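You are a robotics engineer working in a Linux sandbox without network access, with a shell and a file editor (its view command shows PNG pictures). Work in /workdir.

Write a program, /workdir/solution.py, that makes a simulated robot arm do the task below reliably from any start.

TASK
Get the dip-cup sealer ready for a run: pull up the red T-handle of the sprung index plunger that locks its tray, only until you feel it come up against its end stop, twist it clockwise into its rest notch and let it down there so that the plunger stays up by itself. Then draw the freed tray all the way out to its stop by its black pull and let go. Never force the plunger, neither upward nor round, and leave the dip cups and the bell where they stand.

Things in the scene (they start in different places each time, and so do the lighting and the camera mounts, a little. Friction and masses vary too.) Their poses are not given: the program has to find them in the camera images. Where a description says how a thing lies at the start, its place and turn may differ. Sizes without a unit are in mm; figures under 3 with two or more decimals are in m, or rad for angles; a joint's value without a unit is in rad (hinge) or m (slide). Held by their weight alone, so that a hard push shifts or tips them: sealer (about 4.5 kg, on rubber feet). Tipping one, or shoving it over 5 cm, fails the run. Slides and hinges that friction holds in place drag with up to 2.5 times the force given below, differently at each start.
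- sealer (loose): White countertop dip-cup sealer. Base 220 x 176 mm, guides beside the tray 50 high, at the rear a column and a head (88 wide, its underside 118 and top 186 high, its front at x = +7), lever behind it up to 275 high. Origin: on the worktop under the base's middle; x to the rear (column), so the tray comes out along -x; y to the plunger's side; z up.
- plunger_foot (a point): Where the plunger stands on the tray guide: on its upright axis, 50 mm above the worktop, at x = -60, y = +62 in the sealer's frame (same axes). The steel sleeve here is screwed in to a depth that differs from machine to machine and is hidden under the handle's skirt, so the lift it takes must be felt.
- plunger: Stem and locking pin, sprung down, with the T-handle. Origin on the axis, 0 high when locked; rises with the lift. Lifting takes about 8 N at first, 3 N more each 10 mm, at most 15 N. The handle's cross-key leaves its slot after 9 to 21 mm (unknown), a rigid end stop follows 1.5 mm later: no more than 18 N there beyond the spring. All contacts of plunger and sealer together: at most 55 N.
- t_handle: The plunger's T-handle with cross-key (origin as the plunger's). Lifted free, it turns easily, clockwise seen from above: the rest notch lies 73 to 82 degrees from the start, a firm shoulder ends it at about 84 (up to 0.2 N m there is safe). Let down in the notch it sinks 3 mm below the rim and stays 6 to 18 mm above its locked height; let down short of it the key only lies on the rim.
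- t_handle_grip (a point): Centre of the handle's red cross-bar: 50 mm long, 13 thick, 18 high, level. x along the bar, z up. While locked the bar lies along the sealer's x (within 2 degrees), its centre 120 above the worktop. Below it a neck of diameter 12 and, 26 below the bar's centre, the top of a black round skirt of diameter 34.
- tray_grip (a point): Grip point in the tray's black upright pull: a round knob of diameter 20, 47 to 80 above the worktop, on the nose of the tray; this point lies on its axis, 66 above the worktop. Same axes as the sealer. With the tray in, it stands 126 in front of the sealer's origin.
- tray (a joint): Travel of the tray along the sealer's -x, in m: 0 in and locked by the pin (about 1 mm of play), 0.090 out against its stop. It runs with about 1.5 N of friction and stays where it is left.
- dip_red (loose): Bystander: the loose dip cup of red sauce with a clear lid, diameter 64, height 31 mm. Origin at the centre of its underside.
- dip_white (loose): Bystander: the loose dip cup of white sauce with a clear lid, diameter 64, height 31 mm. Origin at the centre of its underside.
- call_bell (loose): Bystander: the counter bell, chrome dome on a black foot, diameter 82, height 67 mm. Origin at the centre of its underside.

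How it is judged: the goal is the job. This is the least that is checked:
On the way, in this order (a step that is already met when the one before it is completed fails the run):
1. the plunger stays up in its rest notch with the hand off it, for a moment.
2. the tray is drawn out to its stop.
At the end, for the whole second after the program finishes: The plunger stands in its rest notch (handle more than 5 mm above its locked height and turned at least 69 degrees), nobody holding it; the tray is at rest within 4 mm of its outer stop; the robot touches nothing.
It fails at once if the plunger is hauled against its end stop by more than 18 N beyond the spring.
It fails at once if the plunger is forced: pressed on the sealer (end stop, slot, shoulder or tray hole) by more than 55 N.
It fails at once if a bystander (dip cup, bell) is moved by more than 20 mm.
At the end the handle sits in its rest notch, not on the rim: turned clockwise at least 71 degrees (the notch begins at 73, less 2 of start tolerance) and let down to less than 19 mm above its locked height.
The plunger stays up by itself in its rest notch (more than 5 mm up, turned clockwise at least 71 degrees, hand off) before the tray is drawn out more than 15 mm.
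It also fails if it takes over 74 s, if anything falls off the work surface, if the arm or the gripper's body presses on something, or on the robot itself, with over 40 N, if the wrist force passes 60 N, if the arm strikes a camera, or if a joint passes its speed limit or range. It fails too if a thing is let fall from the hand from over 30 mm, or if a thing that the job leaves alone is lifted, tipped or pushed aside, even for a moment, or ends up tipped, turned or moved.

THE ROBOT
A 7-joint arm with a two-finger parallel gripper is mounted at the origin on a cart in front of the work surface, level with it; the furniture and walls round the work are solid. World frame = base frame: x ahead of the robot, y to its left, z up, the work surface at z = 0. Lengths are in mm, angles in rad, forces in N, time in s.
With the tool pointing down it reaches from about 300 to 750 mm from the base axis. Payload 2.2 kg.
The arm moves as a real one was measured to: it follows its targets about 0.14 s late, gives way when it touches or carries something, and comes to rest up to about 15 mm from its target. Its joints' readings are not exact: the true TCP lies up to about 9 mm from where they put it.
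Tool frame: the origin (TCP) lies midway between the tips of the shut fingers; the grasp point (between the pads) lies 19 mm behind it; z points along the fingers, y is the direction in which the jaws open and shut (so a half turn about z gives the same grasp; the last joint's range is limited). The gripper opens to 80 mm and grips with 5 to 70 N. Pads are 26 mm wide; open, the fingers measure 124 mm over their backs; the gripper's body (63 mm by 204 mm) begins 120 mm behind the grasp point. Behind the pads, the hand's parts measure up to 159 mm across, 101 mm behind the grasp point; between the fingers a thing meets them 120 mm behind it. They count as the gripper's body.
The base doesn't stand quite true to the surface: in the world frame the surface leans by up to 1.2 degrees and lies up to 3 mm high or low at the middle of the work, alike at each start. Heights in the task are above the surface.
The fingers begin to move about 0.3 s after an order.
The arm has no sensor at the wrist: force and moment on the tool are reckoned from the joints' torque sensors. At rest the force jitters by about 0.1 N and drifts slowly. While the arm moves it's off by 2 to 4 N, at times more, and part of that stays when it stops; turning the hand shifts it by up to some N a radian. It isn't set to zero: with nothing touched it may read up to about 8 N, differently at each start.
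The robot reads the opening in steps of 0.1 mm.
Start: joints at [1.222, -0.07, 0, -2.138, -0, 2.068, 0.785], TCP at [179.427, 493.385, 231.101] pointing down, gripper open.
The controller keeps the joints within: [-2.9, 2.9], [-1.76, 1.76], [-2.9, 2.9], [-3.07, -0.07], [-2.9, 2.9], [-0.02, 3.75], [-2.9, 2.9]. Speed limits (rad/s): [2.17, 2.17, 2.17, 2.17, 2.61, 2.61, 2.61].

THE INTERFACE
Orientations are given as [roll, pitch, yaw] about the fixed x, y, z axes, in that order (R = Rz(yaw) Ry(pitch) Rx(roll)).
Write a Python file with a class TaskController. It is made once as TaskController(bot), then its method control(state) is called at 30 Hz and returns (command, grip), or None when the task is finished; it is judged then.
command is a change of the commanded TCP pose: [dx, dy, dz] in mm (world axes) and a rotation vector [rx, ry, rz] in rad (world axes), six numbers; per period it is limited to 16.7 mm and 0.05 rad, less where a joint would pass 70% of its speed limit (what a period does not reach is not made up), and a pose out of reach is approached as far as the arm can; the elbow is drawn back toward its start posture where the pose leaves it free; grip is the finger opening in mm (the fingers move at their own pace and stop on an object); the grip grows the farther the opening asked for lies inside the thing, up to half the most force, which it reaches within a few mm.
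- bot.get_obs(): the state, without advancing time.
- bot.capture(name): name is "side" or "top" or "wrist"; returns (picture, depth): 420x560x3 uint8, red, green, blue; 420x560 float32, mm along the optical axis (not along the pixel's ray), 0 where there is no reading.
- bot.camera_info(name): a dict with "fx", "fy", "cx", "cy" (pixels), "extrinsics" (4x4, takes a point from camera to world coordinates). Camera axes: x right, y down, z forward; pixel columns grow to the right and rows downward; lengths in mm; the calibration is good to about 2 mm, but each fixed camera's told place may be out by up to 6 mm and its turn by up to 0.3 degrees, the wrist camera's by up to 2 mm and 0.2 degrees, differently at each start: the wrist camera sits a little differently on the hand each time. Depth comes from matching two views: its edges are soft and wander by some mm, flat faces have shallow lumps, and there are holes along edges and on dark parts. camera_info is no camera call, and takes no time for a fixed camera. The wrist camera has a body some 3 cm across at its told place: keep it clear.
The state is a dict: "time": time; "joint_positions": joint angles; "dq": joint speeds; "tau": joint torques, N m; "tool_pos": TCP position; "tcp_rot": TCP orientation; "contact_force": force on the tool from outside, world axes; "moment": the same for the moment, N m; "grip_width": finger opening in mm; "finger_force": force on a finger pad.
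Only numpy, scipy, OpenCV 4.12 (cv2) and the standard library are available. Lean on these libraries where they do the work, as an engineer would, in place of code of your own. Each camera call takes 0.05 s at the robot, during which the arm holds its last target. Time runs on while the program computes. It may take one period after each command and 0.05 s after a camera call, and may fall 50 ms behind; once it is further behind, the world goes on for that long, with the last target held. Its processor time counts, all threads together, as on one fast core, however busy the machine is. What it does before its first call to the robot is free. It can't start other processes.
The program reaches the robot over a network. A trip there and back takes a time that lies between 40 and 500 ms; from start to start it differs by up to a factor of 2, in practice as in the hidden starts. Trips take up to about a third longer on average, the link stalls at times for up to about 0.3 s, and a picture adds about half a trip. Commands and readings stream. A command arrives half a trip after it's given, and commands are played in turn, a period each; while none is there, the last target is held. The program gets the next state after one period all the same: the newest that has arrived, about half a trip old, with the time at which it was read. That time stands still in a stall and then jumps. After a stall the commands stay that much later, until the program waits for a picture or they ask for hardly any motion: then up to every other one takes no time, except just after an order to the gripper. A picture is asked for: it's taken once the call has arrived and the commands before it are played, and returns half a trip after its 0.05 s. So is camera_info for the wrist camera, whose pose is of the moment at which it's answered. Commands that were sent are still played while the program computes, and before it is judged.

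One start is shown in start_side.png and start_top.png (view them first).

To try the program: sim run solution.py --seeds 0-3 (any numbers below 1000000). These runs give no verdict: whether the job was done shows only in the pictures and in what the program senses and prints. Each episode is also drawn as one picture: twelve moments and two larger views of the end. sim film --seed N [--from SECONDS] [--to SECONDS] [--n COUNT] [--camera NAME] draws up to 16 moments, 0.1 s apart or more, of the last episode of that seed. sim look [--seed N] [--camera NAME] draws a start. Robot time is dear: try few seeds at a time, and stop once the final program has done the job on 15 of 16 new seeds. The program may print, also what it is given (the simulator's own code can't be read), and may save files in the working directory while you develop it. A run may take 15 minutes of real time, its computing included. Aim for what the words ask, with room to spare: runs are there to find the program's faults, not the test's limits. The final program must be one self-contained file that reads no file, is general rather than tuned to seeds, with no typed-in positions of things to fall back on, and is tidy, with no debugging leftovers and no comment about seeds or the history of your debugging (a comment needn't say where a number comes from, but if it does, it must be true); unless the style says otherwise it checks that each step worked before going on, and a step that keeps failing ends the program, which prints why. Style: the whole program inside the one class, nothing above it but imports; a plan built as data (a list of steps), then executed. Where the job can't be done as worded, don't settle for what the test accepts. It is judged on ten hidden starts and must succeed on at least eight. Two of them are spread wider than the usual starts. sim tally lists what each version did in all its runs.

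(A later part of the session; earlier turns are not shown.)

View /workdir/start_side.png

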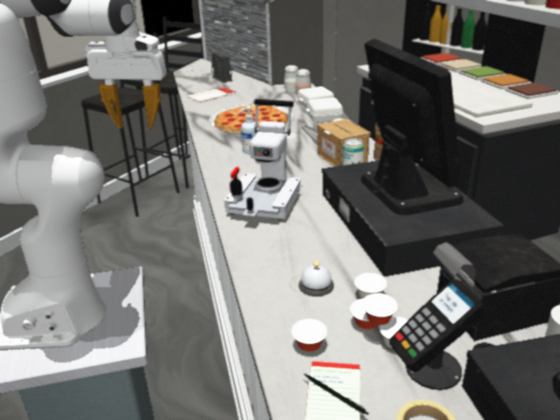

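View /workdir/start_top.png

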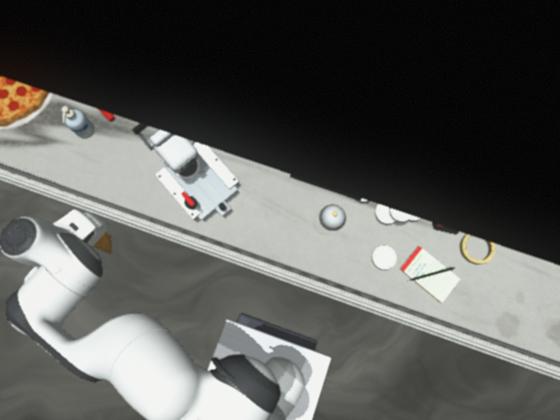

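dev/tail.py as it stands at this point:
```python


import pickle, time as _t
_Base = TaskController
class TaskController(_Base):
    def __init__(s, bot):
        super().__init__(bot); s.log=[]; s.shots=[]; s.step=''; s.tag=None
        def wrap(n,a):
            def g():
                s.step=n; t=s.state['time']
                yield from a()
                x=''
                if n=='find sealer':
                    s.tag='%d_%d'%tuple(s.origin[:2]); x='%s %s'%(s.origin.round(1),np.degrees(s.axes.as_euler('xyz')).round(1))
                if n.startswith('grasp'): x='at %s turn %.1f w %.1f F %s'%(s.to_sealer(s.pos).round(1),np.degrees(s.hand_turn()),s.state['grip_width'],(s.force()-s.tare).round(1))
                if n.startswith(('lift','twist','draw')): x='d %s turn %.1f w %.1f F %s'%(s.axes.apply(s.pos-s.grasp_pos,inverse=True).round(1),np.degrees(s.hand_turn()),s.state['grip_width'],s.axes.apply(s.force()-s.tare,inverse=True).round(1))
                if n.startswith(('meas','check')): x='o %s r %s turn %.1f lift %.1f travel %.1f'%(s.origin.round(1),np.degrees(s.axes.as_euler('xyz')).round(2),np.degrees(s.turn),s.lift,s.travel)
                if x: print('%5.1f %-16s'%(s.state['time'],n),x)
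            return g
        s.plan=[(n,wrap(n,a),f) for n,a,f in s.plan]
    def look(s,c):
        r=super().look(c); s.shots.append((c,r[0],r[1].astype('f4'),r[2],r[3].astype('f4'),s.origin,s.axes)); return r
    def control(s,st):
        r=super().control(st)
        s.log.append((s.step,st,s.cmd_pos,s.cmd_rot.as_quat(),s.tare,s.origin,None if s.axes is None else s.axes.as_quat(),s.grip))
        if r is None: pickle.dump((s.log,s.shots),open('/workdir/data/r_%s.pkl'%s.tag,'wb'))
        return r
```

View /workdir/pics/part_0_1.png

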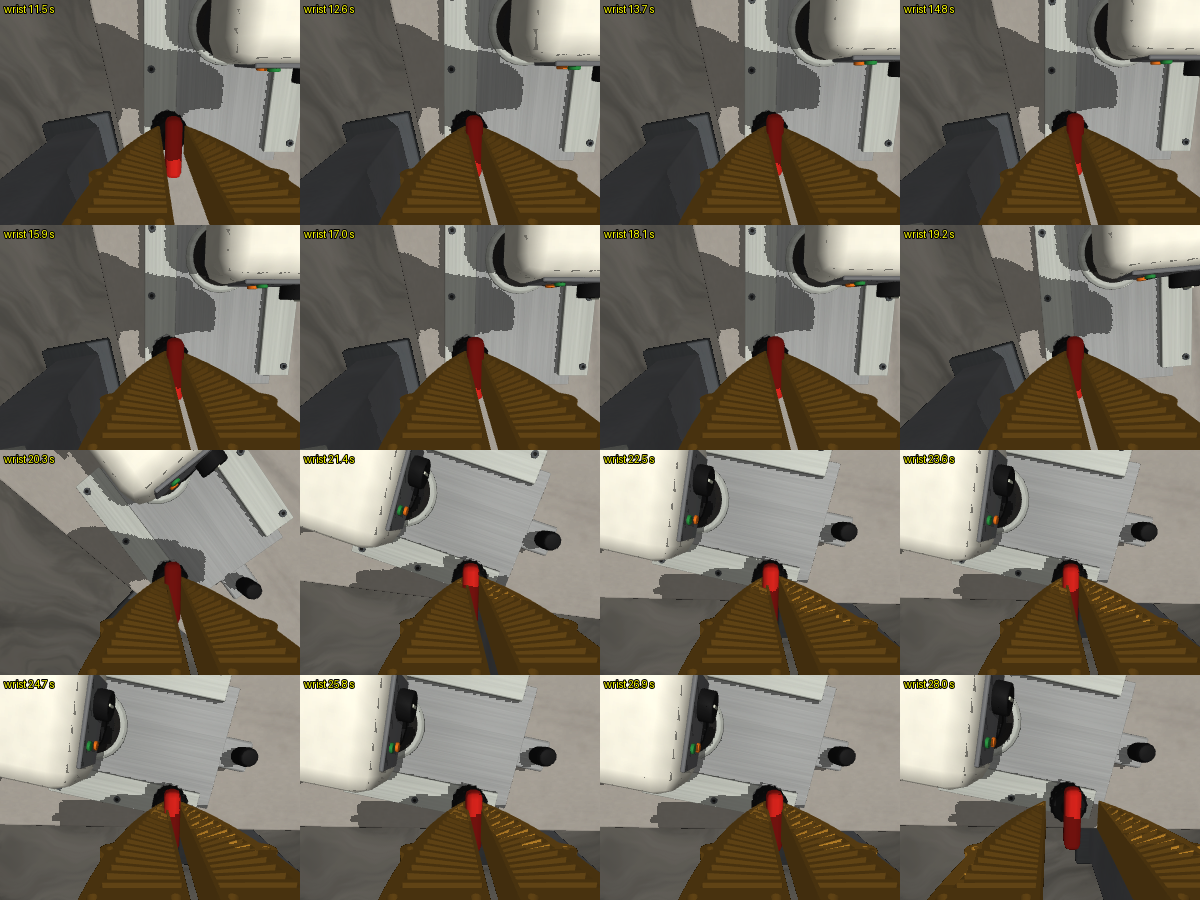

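```bash
cd /workdir; cat > dev/tail2.py <<'E'

_B2=TaskController
class TaskController(_B2):
    def lift_to_stop(s):
        up=s.axes.apply([0,0,1]); np.set_printoptions(precision=2,suppress=True,linewidth=200)
        for i in range(15):
            pic,P,eye,rays=s.look('wrist')
            L=(P-s.origin)@s.axes.as_matrix(); x,y,z=np.moveaxis(L,-1,0)
            def pl(k):
                Q=L[k];A=np.c_[Q[:,0]+60,Q[:,1]-62,np.ones(len(Q))];w=np.ones(len(Q),bool)
                for b in (3,1.5,1):
                    c=np.linalg.lstsq(A[w],Q[w,2],rcond=None)[0];w=abs(A@c-Q[:,2])<b
                return np.r_[np.degrees(c[:2]),c[2]]
            t=pl(abs(z-3)<15); g=pl((abs(z-53)<13)&(y>58)&(y<82)&(x>-30)) 
            gray=cv2.cvtColor(pic,cv2.COLOR_RGB2GRAY)
            k=(abs(x)<14)&(abs(y-79)<7)&(abs(z-53)<13); k&=gray<0.6*np.median(gray[k])
            print(i,'cmd',s.to_sealer(s.cmd_pos),'pos',s.to_sealer(s.pos),'F',s.axes.apply(s.force()-s.tare,inverse=True),'table',t,'guide',g[[0,2]],'screw',L[k].mean(0),'\n    q',np.degrees(s.state['joint_positions']),'tau',s.state['tau'])
            if s.resistance(up)>20: break
            yield from s.glide(s.cmd_pos+4*up,s.cmd_rot,10); yield from s.wait(0.6)
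        s.plan=[]
E
cat solution.py dev/tail.py dev/tail2.py > dev/l2.py; sim run dev/l2.py --seeds 1
```

```text
seed 1: stopped at 31.29 s: the program stopped with an error, or used up its computing time (31.29 s, 0.06 s of it while the program computed)
  peaks (forces smoothed over 0.04 s; joint_speed as a share of its limit): {'wrist_N': 20.32, 'joint_speed': 0.33}
  printed:
    Traceback (most recent call last):
      File "/workdir/dev/l2.py", line 478, in control
        if r is None: pickle.dump((s.log,s.shots),open('/workdir/data/r_%s.pkl'%s.tag,'wb'))
                      ~~~~~~~~~~~^^^^^^^^^^^^^^^^^^^^^^^^^^^^^^^^^^^^^^^^^^^^^^^^^^^^^^^^^^^
    OSError: [Errno 27] File too large
      0.0 find sealer      [486.6 364.3   0. ] [ 0.  0. 80.]
      4.9 measure sealer   o [499.2 354.9   1.5] r [-1.000e+00  7.000e-02  7.901e+01] turn -0.3 lift 0.6 travel -0.5
     11.8 grasp handle     at [-59.4  62.3 103.3] turn -0.3 w 10.8 F [ 0.6 -0.5 -1.2]
    0 cmd [-62.13  66.99 109.92] pos [-59.4   62.31 103.29] F [-0.39 -0.66 -1.23] table [0.03 0.07 0.15] guide [-0.07 50.55] screw [ 0.27 81.09 51.99] 
        q [  38.15    5.39   -1.87 -131.65   -0.7   137.68    2.48] tau [  0.67 -33.74   2.71  19.52   0.94   2.83   0.21]
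    1 cmd [-62.13  66.99 113.92] pos [-59.38  62.27 103.39] F [-0.43 -0.57 -2.84] table [0.07 0.04 0.17] guide [-0.08 50.66] screw [ 0.29 81.13 51.93] 
        q [  37.98    5.38   -1.71 -131.65   -0.7   137.68    2.48] tau [  0.56 -34.46   2.66  20.09   0.95   2.56   0.23]
    2 cmd [-62.13  66.99 117.92] pos [-59.04  62.3  104.11] F [ 0.57  0.29 -5.3 ] table [0.06 0.03 0.22] guide [-0.43 51.34] screw [ 0.59 81.11 52.4 ] 
        q [  37.89    5.29   -1.59 -131.67   -0.7   137.68    2.5 ] tau [ -0.21 -35.66   1.9   21.11   0.97   2.63   0.34]
    3 cmd [-62.13  66.99 121.92] pos [-58.11  62.46 105.41] F [ 1.27  1.99 -7.62] table [0.06 0.04 0.22] guide [-1.08 52.57] screw [ 1.16 81.   52.9 ] 
        q [  37.85    5.15   -1.48 -131.67   -0.7   137.68    2.55] tau [ -1.27 -36.73   0.83  22.54   1.1    2.73   0.48]
    4 cmd [-62.13  66.99 125.92] pos [-57.1   62.62 106.84] F [ 3.06 -0.09 -9.29] table [0.08 0.03 0.22] guide [-1.84 53.95] screw [ 1.65 81.05 53.39] 
        q [  37.83    4.99   -1.37 -131.67   -0.7   137.68    2.61] tau [ -1.01 -37.19   1.1   22.53   1.02   2.36   0.35]
    5 cmd [-62.13  66.99 129.92] pos [-56.54  62.66 109.15] F [ 1.8  -1.73 -9.88] table [0.07 0.05 0.25] guide [-2.1  54.46] screw [ 1.92 81.05 53.75] 
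        q [  37.83    4.72   -1.32 -131.67   -0.7   137.55    2.63] tau [  0.28 -37.46   2.37  22.98   1.01   2.25   0.18]
    6 cmd [-62.13  66.99 133.92] pos [-56.42  62.76 111.87] F [  2.92  -1.21 -11.83] table [0.05 0.04 0.25] guide [-2.22 54.71] screw [ 2.12 81.14 53.71] 
        q [  37.82    4.38   -1.3  -131.67   -0.7   137.3     2.64] tau [ -0.26 -38.29   1.79  23.96   1.06   2.31   0.24]
    7 cmd [-62.13  66.99 137.92] pos [-56.32  62.85 114.52] F [  4.14  -1.76 -11.12] table [0.05 0.04 0.26] guide [-2.33 54.88] screw [ 2.22 81.04 53.69] 
        q [  37.81    4.05   -1.27 -131.67   -0.7   137.07    2.65] tau [ -0.52 -37.64   1.5   23.51   0.97   1.87   0.28]
    8 cmd [-62.13  66.99 141.92] pos [-56.03  62.88 117.24] F [  5.54  -2.01 -11.25] table [0.04 0.05 0.27] guide [-2.48 55.16] screw [ 2.1  81.02 53.99] 
        q [  37.8     3.77   -1.24 -131.58   -0.7   136.74    2.67] tau [ -1.01 -37.35   1.01  23.22   1.01   1.58   0.35]
    9 cmd [-62.13  66.99 145.92] pos [-55.42  62.82 120.08] F [  5.94  -2.52 -12.45] table [0.03 0.05 0.31] guide [-2.77 55.77] screw [ 2.54 80.86 54.17] 
        q [  37.8     3.56   -1.19 -131.35   -0.7   136.31    2.7 ] tau [ -0.88 -38.03   1.19  23.63   0.98   1.64   0.23]
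    10 cmd [-62.13  66.99 149.92] pos [-54.89  62.79 122.9 ] F [  4.64  -2.55 -14.22] table [0.05 0.04 0.3 ] guide [-3.02 56.26] screw [ 2.75 80.79 54.45] 
        q [  37.8     3.36   -1.15 -131.13   -0.7   135.86    2.72] tau [ -0.41 -39.03   1.65  24.88   1.03   1.91   0.21]
    11 cmd [-62.13  66.99 153.92] pos [-53.65  62.74 124.77] F [  5.79  -1.89 -15.73] table [0.06 0.03 0.31] guide [-3.72 57.67] screw [ 3.26 80.89 54.97] 
        q [  37.8     3.31   -1.06 -130.87   -0.7   135.57    2.77] tau [ -1.01 -39.55   0.9   25.3    1.04   1.87   0.31]
    12 cmd [-62.13  66.99 157.92] pos [-52.47  62.73 126.17] F [  8.66  -3.59 -19.02] table [0.04 0.04 0.36] guide [-4.42 59.04] screw [ 4.01 80.69 55.66] 
        q [  37.79    3.31   -0.97 -130.63   -0.7   135.33    2.82] tau [ -1.31 -40.76   0.54  25.42   1.03   1.64   0.3 ]
    13 cmd [-62.13  66.99 161.92] pos [-52.51  62.76 126.38] F [ 10.    -3.93 -21.58] table [0.03 0.04 0.39] guide [-4.42 59.19] screw [ 3.86 80.77 55.53] 
        q [  37.79    3.31   -0.97 -130.58   -0.7   135.24    2.82] tau [ -1.7  -41.92   0.15  26.12   1.06   1.55   0.31]
     30.8 lift to end stop d [ 6.9  0.4 23.1] turn -0.5 w 10.8 F [ 10.   -3.9 -21.6]
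    Done: handle turned -0.3 deg and 0.6 mm up, tray -0.5 mm out.
seed 1 drawn, picture: /workdir/pics/film_8_1.png
1 run
```

```bash
cd /workdir; rm data/r_*; sed -i "s/s.shots.append((c,r\[0\],r\[1\].astype('f4'),r\[2\],r\[3\].astype('f4'),s.origin,s.axes))/s.shots.append((c,r[0]))/" dev/tail.py
python3 - <<'E'
s=open('dev/tail2.py').read()
s=s.replace(""",'\\n    q',np.degrees(s.state['joint_positions']),'tau',s.state['tau'])""",""",'tray',pl((abs(z-43)<9)&(abs(y)<40)&(x>-90)&(x<-10)&(z<np.nanmedian(z[(abs(y)<40)&(x>-90)&(x<-10)&(z<60)])+5)),'M',s.axes.apply(s.state['moment'],inverse=True))""")
open('dev/tail2.py','w').write(s)
E
cat solution.py dev/tail.py dev/tail2.py > dev/l2.py; sim run dev/l2.py --seeds 3
```

```text
seed 3: ran (34.53 s, 0.05 s of it while the program computed)
  peaks (forces smoothed over 0.04 s; joint_speed as a share of its limit): {'wrist_N': 21.41, 'joint_speed': 0.27}
  printed:
      0.0 find sealer      [482.4 189.9   0. ] [ 0.  0. 72.]
      5.6 measure sealer   o [490.8 191.3   1.9] r [-0.97  0.15 71.54] turn -0.3 lift 0.7 travel -0.8
      9.9 grasp handle     at [-58.7  62.5 103.8] turn -0.4 w 10.8 F [-4.1 -1.9  8.2]
    0 cmd [-58.48  62.12 103.85] pos [-58.68  62.47 103.83] F [-3.08  3.17  8.25] table [ 0.27 -0.04  0.04] guide [-0.03 50.58] screw [ 0.77 81.12 51.63] tray [ 0.02 -0.   40.43] M [ 1.18  0.67 -0.01]
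    1 cmd [-58.48  62.12 107.85] pos [-58.72  62.65 103.92] F [-2.13  2.93  5.82] table [ 0.27 -0.04  0.07] guide [-0.01 50.54] screw [ 0.76 80.84 51.88] tray [-0.    0.09 40.56] M [ 0.92  0.46 -0.  ]
    2 cmd [-58.48  62.12 111.85] pos [-58.84  62.8  104.01] F [-1.25  2.6   2.52] table [ 0.29 -0.04  0.06] guide [-0.04 50.62] screw [ 0.93 80.91 51.97] tray [-0.03  0.08 40.59] M [0.68 0.25 0.03]
    3 cmd [-58.48  62.12 115.85] pos [-58.99  63.   104.14] F [ 0.08  1.97 -0.44] table [ 0.27 -0.05  0.11] guide [-0.05 50.68] screw [ 0.97 80.83 52.22] tray [-0.01  0.13 40.69] M [ 0.42 -0.03  0.04]
    4 cmd [-58.48  62.12 119.85] pos [-58.61  63.29 105.14] F [ 1.02 -1.46 -2.36] table [ 0.26 -0.02  0.11] guide [-0.51 51.59] screw [ 1.46 80.99 52.38] tray [-0.52  0.1  41.61] M [-0.03 -0.27 -0.07]
    5 cmd [-58.48  62.12 123.85] pos [-57.7   63.44 106.51] F [ 2.68 -0.78 -3.48] table [ 0.25 -0.02  0.15] guide [-1.22 52.92] screw [ 1.92 80.98 53.06] tray [-1.2   0.08 42.87] M [-0.13 -0.57 -0.03]
    6 cmd [-58.48  62.12 127.85] pos [-56.15  63.46 108.44] F [ 3.3  -1.26 -6.28] table [ 0.22 -0.01  0.16] guide [-2.26 54.86] screw [ 2.45 80.96 53.76] tray [-2.26  0.06 44.77] M [-0.24 -0.75 -0.03]
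    7 cmd [-58.48  62.12 131.85] pos [-55.36  63.44 111.12] F [ 3.05  0.03 -8.6 ] table [ 0.23 -0.01  0.17] guide [-2.7  55.73] screw [ 3.24 81.   53.97] tray [-2.76  0.11 45.73] M [-0.2  -0.78  0.01]
    8 cmd [-58.48  62.12 135.85] pos [-54.74  63.42 114.14] F [ 3.67 -1.33 -8.17] table [0.19 0.01 0.21] guide [-2.99 56.3 ] screw [ 3.47 81.06 54.42] tray [-3.05  0.09 46.34] M [-0.34 -0.94 -0.03]
    9 cmd [-58.48  62.12 139.85] pos [-54.13  63.39 117.11] F [  3.93  -1.8  -10.13] table [0.19 0.01 0.24] guide [-3.36 57.02] screw [ 3.71 80.92 54.63] tray [-3.37  0.12 47.02] M [-0.39 -1.   -0.04]
    10 cmd [-58.48  62.12 143.85] pos [-53.52  63.34 120.08] F [ 5.68 -0.52 -9.96] table [0.18 0.02 0.26] guide [-3.66 57.62] screw [ 3.76 80.88 55.08] tray [-3.68  0.19 47.7 ] M [-0.37 -1.23  0.01]
    11 cmd [-58.48  62.12 147.85] pos [-52.92  63.29 123.01] F [  5.42  -1.94 -10.85] table [0.17 0.02 0.25] guide [-3.9  58.18] screw [ 4.12 80.41 55.31] tray [-3.97  0.15 48.22] M [-0.49 -1.3  -0.05]
    12 cmd [-58.48  62.12 151.85] pos [-52.34  63.24 124.31] F [  3.99  -2.52 -13.6 ] table [0.16 0.02 0.29] guide [-4.4  59.18] screw [ 4.31 80.26 55.6 ] tray [-4.38  0.15 49.1 ] M [-0.78 -1.43 -0.04]
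    13 cmd [-58.48  62.12 155.85] pos [-52.45  63.28 124.51] F [  5.32  -4.09 -15.36] table [0.17 0.01 0.29] guide [-4.4  59.25] screw [ 4.23 80.14 55.82] tray [-4.4   0.2  49.28] M [-1.09 -1.65 -0.08]
    14 cmd [-58.48  62.12 159.85] pos [-53.77  63.15 124.81] F [  5.21  -4.76 -17.92] table [0.17 0.02 0.31] guide [-4.43 59.36] screw [ 2.56 80.61 56.01] tray [-4.43  0.17 49.33] M [-1.35 -1.61 -0.08]
     33.0 lift to end stop d [ 3.4  1.2 21.5] turn -0.3 w 10.8 F [  4.1  -4.  -18.6]
    Done: handle turned -0.3 deg and 0.7 mm up, tray -0.8 mm out.
seed 3 drawn, picture: /workdir/pics/film_9_3.png
1 run
```

```bash
cd /workdir; cat > dev/tail2.py <<'E'

_B2=TaskController
class TaskController(_B2):
    def lift_to_stop(s):
        up=s.axes.apply([0,0,1]); np.set_printoptions(precision=2,suppress=True,linewidth=200)
        h=0
        for i in range(15):
            pic,P,eye,rays=s.look('wrist')
            L=(P-s.origin)@s.axes.as_matrix(); x,y,z=np.moveaxis(L,-1,0)
            def pl(k):
                Q=L[k];A=np.c_[Q[:,0]+60,Q[:,1]-62,np.ones(len(Q))];w=np.ones(len(Q),bool)
                for b in (3,1.5,1):
                    c=np.linalg.lstsq(A[w],Q[w,2],rcond=None)[0];w=abs(A@c-Q[:,2])<b
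                return np.r_[np.degrees(c[:2]),c[2]]
            M=s.axes.as_matrix()
            yaw=s.fit_heading(pic,(eye-s.origin)@M,rays@M,s.BAR)
            print(i,'cmd',s.to_sealer(s.cmd_pos),'pos',s.to_sealer(s.pos),'F',s.axes.apply(s.force()-s.tare,inverse=True),'tray',pl((abs(z-43)<9)&(abs(y)<40)&(x>-90)&(x<-10)&(z<np.nanmedian(z[(abs(y)<40)&(x>-90)&(x<-10)&(z<60)])+5)),'yaw %.2f'%np.degrees(yaw))
            if s.resistance(up)>20: break
            h+=4 if i>0 else 12
            load=max(s.resistance(up),7)+2
            yield from s.glide(s.grasp_pos+s.axes.apply([-1.2*load,0.3*load,h]),s.cmd_rot,10); yield from s.wait(0.6)
        s.plan=[]
E
cat solution.py dev/tail.py dev/tail2.py > dev/l2.py; sim run dev/l2.py --seeds 3-4
```

```text
seed 3: ran (35.97 s)
  peaks (forces smoothed over 0.04 s; joint_speed as a share of its limit): {'wrist_N': 23.06, 'joint_speed': 0.27}
  printed:
      0.0 find sealer      [482.4 189.9   0. ] [ 0.  0. 72.]
      5.5 measure sealer   o [490.8 191.3   1.8] r [-0.98  0.17 71.51] turn -0.3 lift 0.7 travel -0.6
      9.8 grasp handle     at [-58.7  62.5 103.8] turn -0.4 w 10.8 F [-4.1 -0.8  8.1]
    0 cmd [-58.5   62.09 103.81] pos [-58.73  62.47 103.78] F [-2.11  3.47  8.17] tray [ 0.05  0.02 40.55] yaw -0.11
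    1 cmd [-69.53  65.17 115.78] pos [-60.41  63.21 104.13] F [ 4.14  1.02 -4.49] tray [-0.02  0.13 40.76] yaw 0.13
    2 cmd [-69.53  65.17 119.78] pos [-60.25  63.18 104.58] F [ 4.83  1.   -6.  ] tray [-0.22  0.14 41.17] yaw 0.17
    3 cmd [-69.53  65.17 123.78] pos [-60.05  63.37 106.45] F [ 4.45 -0.9  -7.24] tray [-0.41  0.1  41.63] yaw 0.25
    4 cmd [-69.81  65.24 127.78] pos [-60.06  63.5  109.43] F [ 5.66  0.2  -7.82] tray [-0.57  0.1  41.84] yaw 0.26
    5 cmd [-70.51  65.41 131.78] pos [-60.14  63.62 112.32] F [ 4.9  -3.14 -9.33] tray [-0.62  0.16 41.99] yaw 0.37
    6 cmd [-72.32  65.86 135.78] pos [-60.44  63.7  115.46] F [ 7.28 -1.18 -9.11] tray [-0.62  0.11 41.87] yaw 0.18
    7 cmd [-72.06  65.8  139.78] pos [-60.13  63.91 117.64] F [  6.93  -2.69 -10.58] tray [-0.8   0.1  42.41] yaw 0.46
    8 cmd [-73.82  66.24 143.78] pos [-60.49  63.27 119.27] F [  9.54  -4.6  -12.84] tray [-1.68  0.07 43.83] yaw 1.25
    9 cmd [-76.54  66.92 147.78] pos [-61.79  62.34 121.72] F [  9.32  -4.16 -15.4 ] tray [-3.04  0.05 46.13] yaw 3.24
    10 cmd [-79.61  67.69 151.78] pos [-64.36  62.3  124.32] F [ 10.36  -4.9  -16.2 ] tray [-4.37 -0.13 48.2 ] yaw 3.84
    11 cmd [-80.56  67.93 155.78] pos [-68.76  64.45 124.66] F [  6.63  -3.39 -17.45] tray [-4.42 -0.06 48.14] yaw 3.80
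    12 cmd [-82.06  68.3  159.78] pos [-73.66  66.78 125.35] F [  7.08  -4.7  -18.26] tray [-4.49  0.16 48.29] yaw 4.11
    13 cmd [-83.04  68.54 163.78] pos [-76.36  68.77 127.08] F [  5.39  -4.31 -19.88] tray [-4.61  0.98 49.57] yaw 3.66
    14 cmd [-84.98  69.03 167.78] pos [-79.98  71.22 129.11] F [  4.15  -3.15 -19.87] tray [-4.62  2.   50.91] yaw 2.80
     34.5 lift to end stop d [-23.1  10.7  27.2] turn 1.1 w 10.8 F [  5.7  -3.2 -21.4]
    Done: handle turned -0.3 deg and 0.7 mm up, tray -0.6 mm out.
seed 4: ran (31.42 s, 0.07 s of it while the program computed)
  peaks (forces smoothed over 0.04 s; joint_speed as a share of its limit): {'wrist_N': 20.88, 'joint_speed': 0.27}
  printed:
      0.0 find sealer      [551.9 284.    0. ] [ 0.  0. 64.]
      5.1 measure sealer   o [5.656e+02 2.824e+02 4.000e-01] r [-1.01 -0.16 61.81] turn -0.4 lift 0.8 travel -0.3
     11.8 grasp handle     at [-59.5  63.3 103.5] turn -0.3 w 10.8 F [ 1.3  1.  -0.8]
    0 cmd [-63.16  66.61 110.26] pos [-59.45  63.29 103.51] F [ 1.47 -0.7  -0.84] tray [-0.09  0.18 40.74] yaw 0.01
    1 cmd [-70.25  65.99 115.51] pos [-60.31  63.38 103.62] F [ 5.22  0.09 -3.4 ] tray [-0.07  0.15 40.72] yaw -0.09
    2 cmd [-70.25  65.99 119.51] pos [-60.3   63.32 103.77] F [ 5.32 -0.54 -5.33] tray [-0.1   0.16 40.82] yaw -0.01
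    3 cmd [-70.25  65.99 123.51] pos [-60.02  63.24 104.6 ] F [ 3.43  0.72 -7.76] tray [-0.38  0.21 41.41] yaw 0.07
    4 cmd [-71.16  66.22 127.51] pos [-60.1   63.25 107.36] F [ 5.74 -0.54 -8.91] tray [-0.43  0.19 41.48] yaw 0.10
    5 cmd [-72.54  66.56 131.51] pos [-60.27  63.27 110.31] F [  4.89  -0.78 -10.43] tray [-0.42  0.21 41.53] yaw -0.05
    6 cmd [-74.37  67.02 135.51] pos [-60.57  63.32 113.3 ] F [  6.05  -1.   -10.76] tray [-0.45  0.24 41.53] yaw -0.01
    7 cmd [-74.77  67.12 139.51] pos [-60.6   63.34 116.06] F [  7.34  -1.11 -11.09] tray [-0.47  0.2  41.58] yaw -0.05
    8 cmd [-75.16  67.22 143.51] pos [-60.71  63.38 118.76] F [  5.77  -0.88 -11.9 ] tray [-0.47  0.2  41.61] yaw -0.00
    9 cmd [-76.14  67.46 147.51] pos [-60.89  63.42 121.59] F [  7.08  -1.09 -13.86] tray [-0.45  0.25 41.66] yaw 0.02
    10 cmd [-78.49  68.05 151.51] pos [-61.33  62.8  123.24] F [  8.57  -1.72 -16.66] tray [-0.95  0.25 42.43] yaw 0.66
    11 cmd [-81.85  68.89 155.51] pos [-62.33  61.29 125.02] F [  8.46  -2.85 -17.31] tray [-1.78  0.2  43.98] yaw 2.21
    12 cmd [-82.63  69.08 159.51] pos [-62.54  60.45 126.76] F [  9.91  -3.35 -20.67] tray [-2.66  0.07 45.45] yaw 3.40
     29.6 lift to end stop d [-3.1 -2.8 23.2] turn 0.2 w 10.8 F [  9.9  -3.4 -20.7]
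    Done: handle turned -0.4 deg and 0.8 mm up, tray -0.3 mm out.
seed 3 drawn, picture: /workdir/pics/film_11_3.png
seed 4 drawn, picture: /workdir/pics/film_11_4.png
2 run
```

```bash
cd /workdir; sed -i 's/range(15)/range(11)/' dev/tail2.py
sed 's/\[-1.2\*load,0.3\*load,h\]/[-1.15*load,0.8*load,h]/' dev/tail2.py > dev/t3.py; cat solution.py dev/tail.py dev/t3.py > dev/l3.py
sed "s/\[-1.2\*load,0.3\*load,h\]),s.cmd_rot/[-0.9*load+1.8,0.4*load,h]),Rotation.from_rotvec(s.axes.apply([0,-0.11,0]))*s.hand_rot()/" dev/tail2.py > dev/t4.py; cat solution.py dev/tail.py dev/t4.py > dev/l4.py
sim run dev/l3.py --seeds 3; sim run dev/l4.py --seeds 3
```

```text
seed 3: ran (30.11 s, 0.05 s of it while the program computed)
  peaks (forces smoothed over 0.04 s; joint_speed as a share of its limit): {'wrist_N': 20.9, 'joint_speed': 0.27}
  printed:
      0.0 find sealer      [482.4 189.9   0. ] [ 0.  0. 72.]
      5.6 measure sealer   o [490.8 191.3   1.9] r [-0.97  0.15 71.54] turn -0.3 lift 0.7 travel -0.8
      9.9 grasp handle     at [-58.7  62.5 103.8] turn -0.4 w 10.8 F [-4.1 -1.9  8.2]
    0 cmd [-58.48  62.12 103.85] pos [-58.68  62.47 103.83] F [-3.08  3.17  8.25] tray [ 0.02 -0.   40.43] yaw 0.05
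    1 cmd [-69.03  69.67 115.83] pos [-60.46  64.02 104.21] F [ 3.56 -1.65 -5.84] tray [-0.05  0.07 40.56] yaw 0.15
    2 cmd [-69.03  69.67 119.83] pos [-60.02  64.05 105.1 ] F [ 4.72 -1.36 -6.95] tray [-0.47  0.13 41.42] yaw 0.28
    3 cmd [-69.03  69.67 123.83] pos [-59.59  64.   107.45] F [ 4.42 -3.62 -7.18] tray [-0.66  0.1  41.87] yaw 0.28
    4 cmd [-69.24  69.82 127.83] pos [-59.5   64.13 110.43] F [ 6.12 -3.4  -7.1 ] tray [-0.79  0.08 42.1 ] yaw 0.37
    5 cmd [-69.15  69.76 131.83] pos [-59.35  64.28 113.17] F [ 6.33 -3.38 -9.43] tray [-0.96  0.1  42.39] yaw 0.39
    6 cmd [-71.83  71.62 135.83] pos [-59.64  64.41 116.9 ] F [  5.38  -1.69 -10.58] tray [-1.01  0.11 42.37] yaw 0.51
    7 cmd [-73.15  72.54 139.83] pos [-59.05  64.63 118.72] F [  7.52  -4.15 -11.31] tray [-1.49  0.11 43.3 ] yaw 0.42
    8 cmd [-73.99  73.12 143.83] pos [-58.24  64.83 119.97] F [  8.7   -5.99 -14.81] tray [-2.02  0.1  44.44] yaw 0.74
    9 cmd [-78.02  75.93 147.83] pos [-60.64  65.72 123.55] F [  9.96  -5.51 -15.78] tray [-3.95  0.03 47.61] yaw 1.56
    10 cmd [-79.13  76.7  151.83] pos [-64.62  68.44 124.54] F [  7.12  -6.46 -16.27] tray [-4.38  0.03 48.18] yaw 1.64
     28.6 lift to end stop d [-10.5   9.6  21. ] turn 0.4 w 10.8 F [  6.8  -5.6 -18.6]
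    Done: handle turned -0.3 deg and 0.7 mm up, tray -0.8 mm out.
seed 3 drawn, picture: /workdir/pics/film_12_3.png
1 run
seed 3: ran (29.6 s, 0.05 s of it while the program computed)
  peaks (forces smoothed over 0.04 s; joint_speed as a share of its limit): {'wrist_N': 21.33, 'joint_speed': 0.27}
  printed:
      0.0 find sealer      [482.4 189.9   0. ] [ 0.  0. 72.]
      5.6 measure sealer   o [490.8 191.3   1.9] r [-0.97  0.15 71.54] turn -0.3 lift 0.7 travel -0.8
      9.9 grasp handle     at [-58.7  62.5 103.8] turn -0.4 w 10.8 F [-4.1 -1.9  8.2]
    0 cmd [-58.48  62.12 103.85] pos [-58.68  62.47 103.83] F [-3.08  3.17  8.25] tray [ 0.02 -0.   40.43] yaw 0.05
    1 cmd [-64.98  66.07 115.83] pos [-59.85  63.87 104.3 ] F [ 2.18 -1.68 -4.14] tray [ 0.02  0.09 40.58] yaw 0.20
    2 cmd [-64.98  66.07 119.83] pos [-60.01  63.77 104.41] F [ 3.55 -1.22 -6.65] tray [-0.01  0.11 40.67] yaw 0.20
    3 cmd [-64.98  66.07 123.83] pos [-59.99  63.7  105.84] F [ 2.72 -1.48 -7.21] tray [-0.01  0.09 40.73] yaw 0.33
    4 cmd [-65.18  66.16 127.83] pos [-60.12  63.79 108.87] F [ 2.6  -0.01 -8.5 ] tray [ 0.01  0.1  40.75] yaw 0.20
    5 cmd [-66.34  66.68 131.83] pos [-60.35  63.89 112.01] F [ 2.43 -4.41 -9.07] tray [-0.05  0.12 40.8 ] yaw 0.32
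    6 cmd [-66.85  66.9  135.83] pos [-60.53  64.02 114.89] F [ 5.94 -3.11 -8.33] tray [-0.03  0.11 40.78] yaw 0.33
    7 cmd [-66.19  66.61 139.83] pos [-60.27  64.27 116.65] F [  4.84  -4.57 -10.37] tray [-0.24  0.14 41.24] yaw 0.28
    8 cmd [-68.02  67.42 143.83] pos [-59.65  64.42 117.83] F [  7.54  -6.46 -13.01] tray [-0.82  0.12 42.26] yaw 0.51
    9 cmd [-70.39  68.48 147.83] pos [-60.48  64.41 120.18] F [  7.85  -5.4  -15.82] tray [-2.05  0.14 44.42] yaw 1.59
    10 cmd [-72.92  69.6  151.83] pos [-62.36  64.92 123.26] F [  8.63  -4.89 -16.85] tray [-3.69 -0.   47.05] yaw 3.52
     28.1 lift to end stop d [-6.2  4.  21. ] turn 0.3 w 10.9 F [  4.7  -5.5 -17.1]
    Done: handle turned -0.3 deg and 0.7 mm up, tray -0.8 mm out.
seed 3 drawn, picture: /workdir/pics/film_13_3.png
1 run
```

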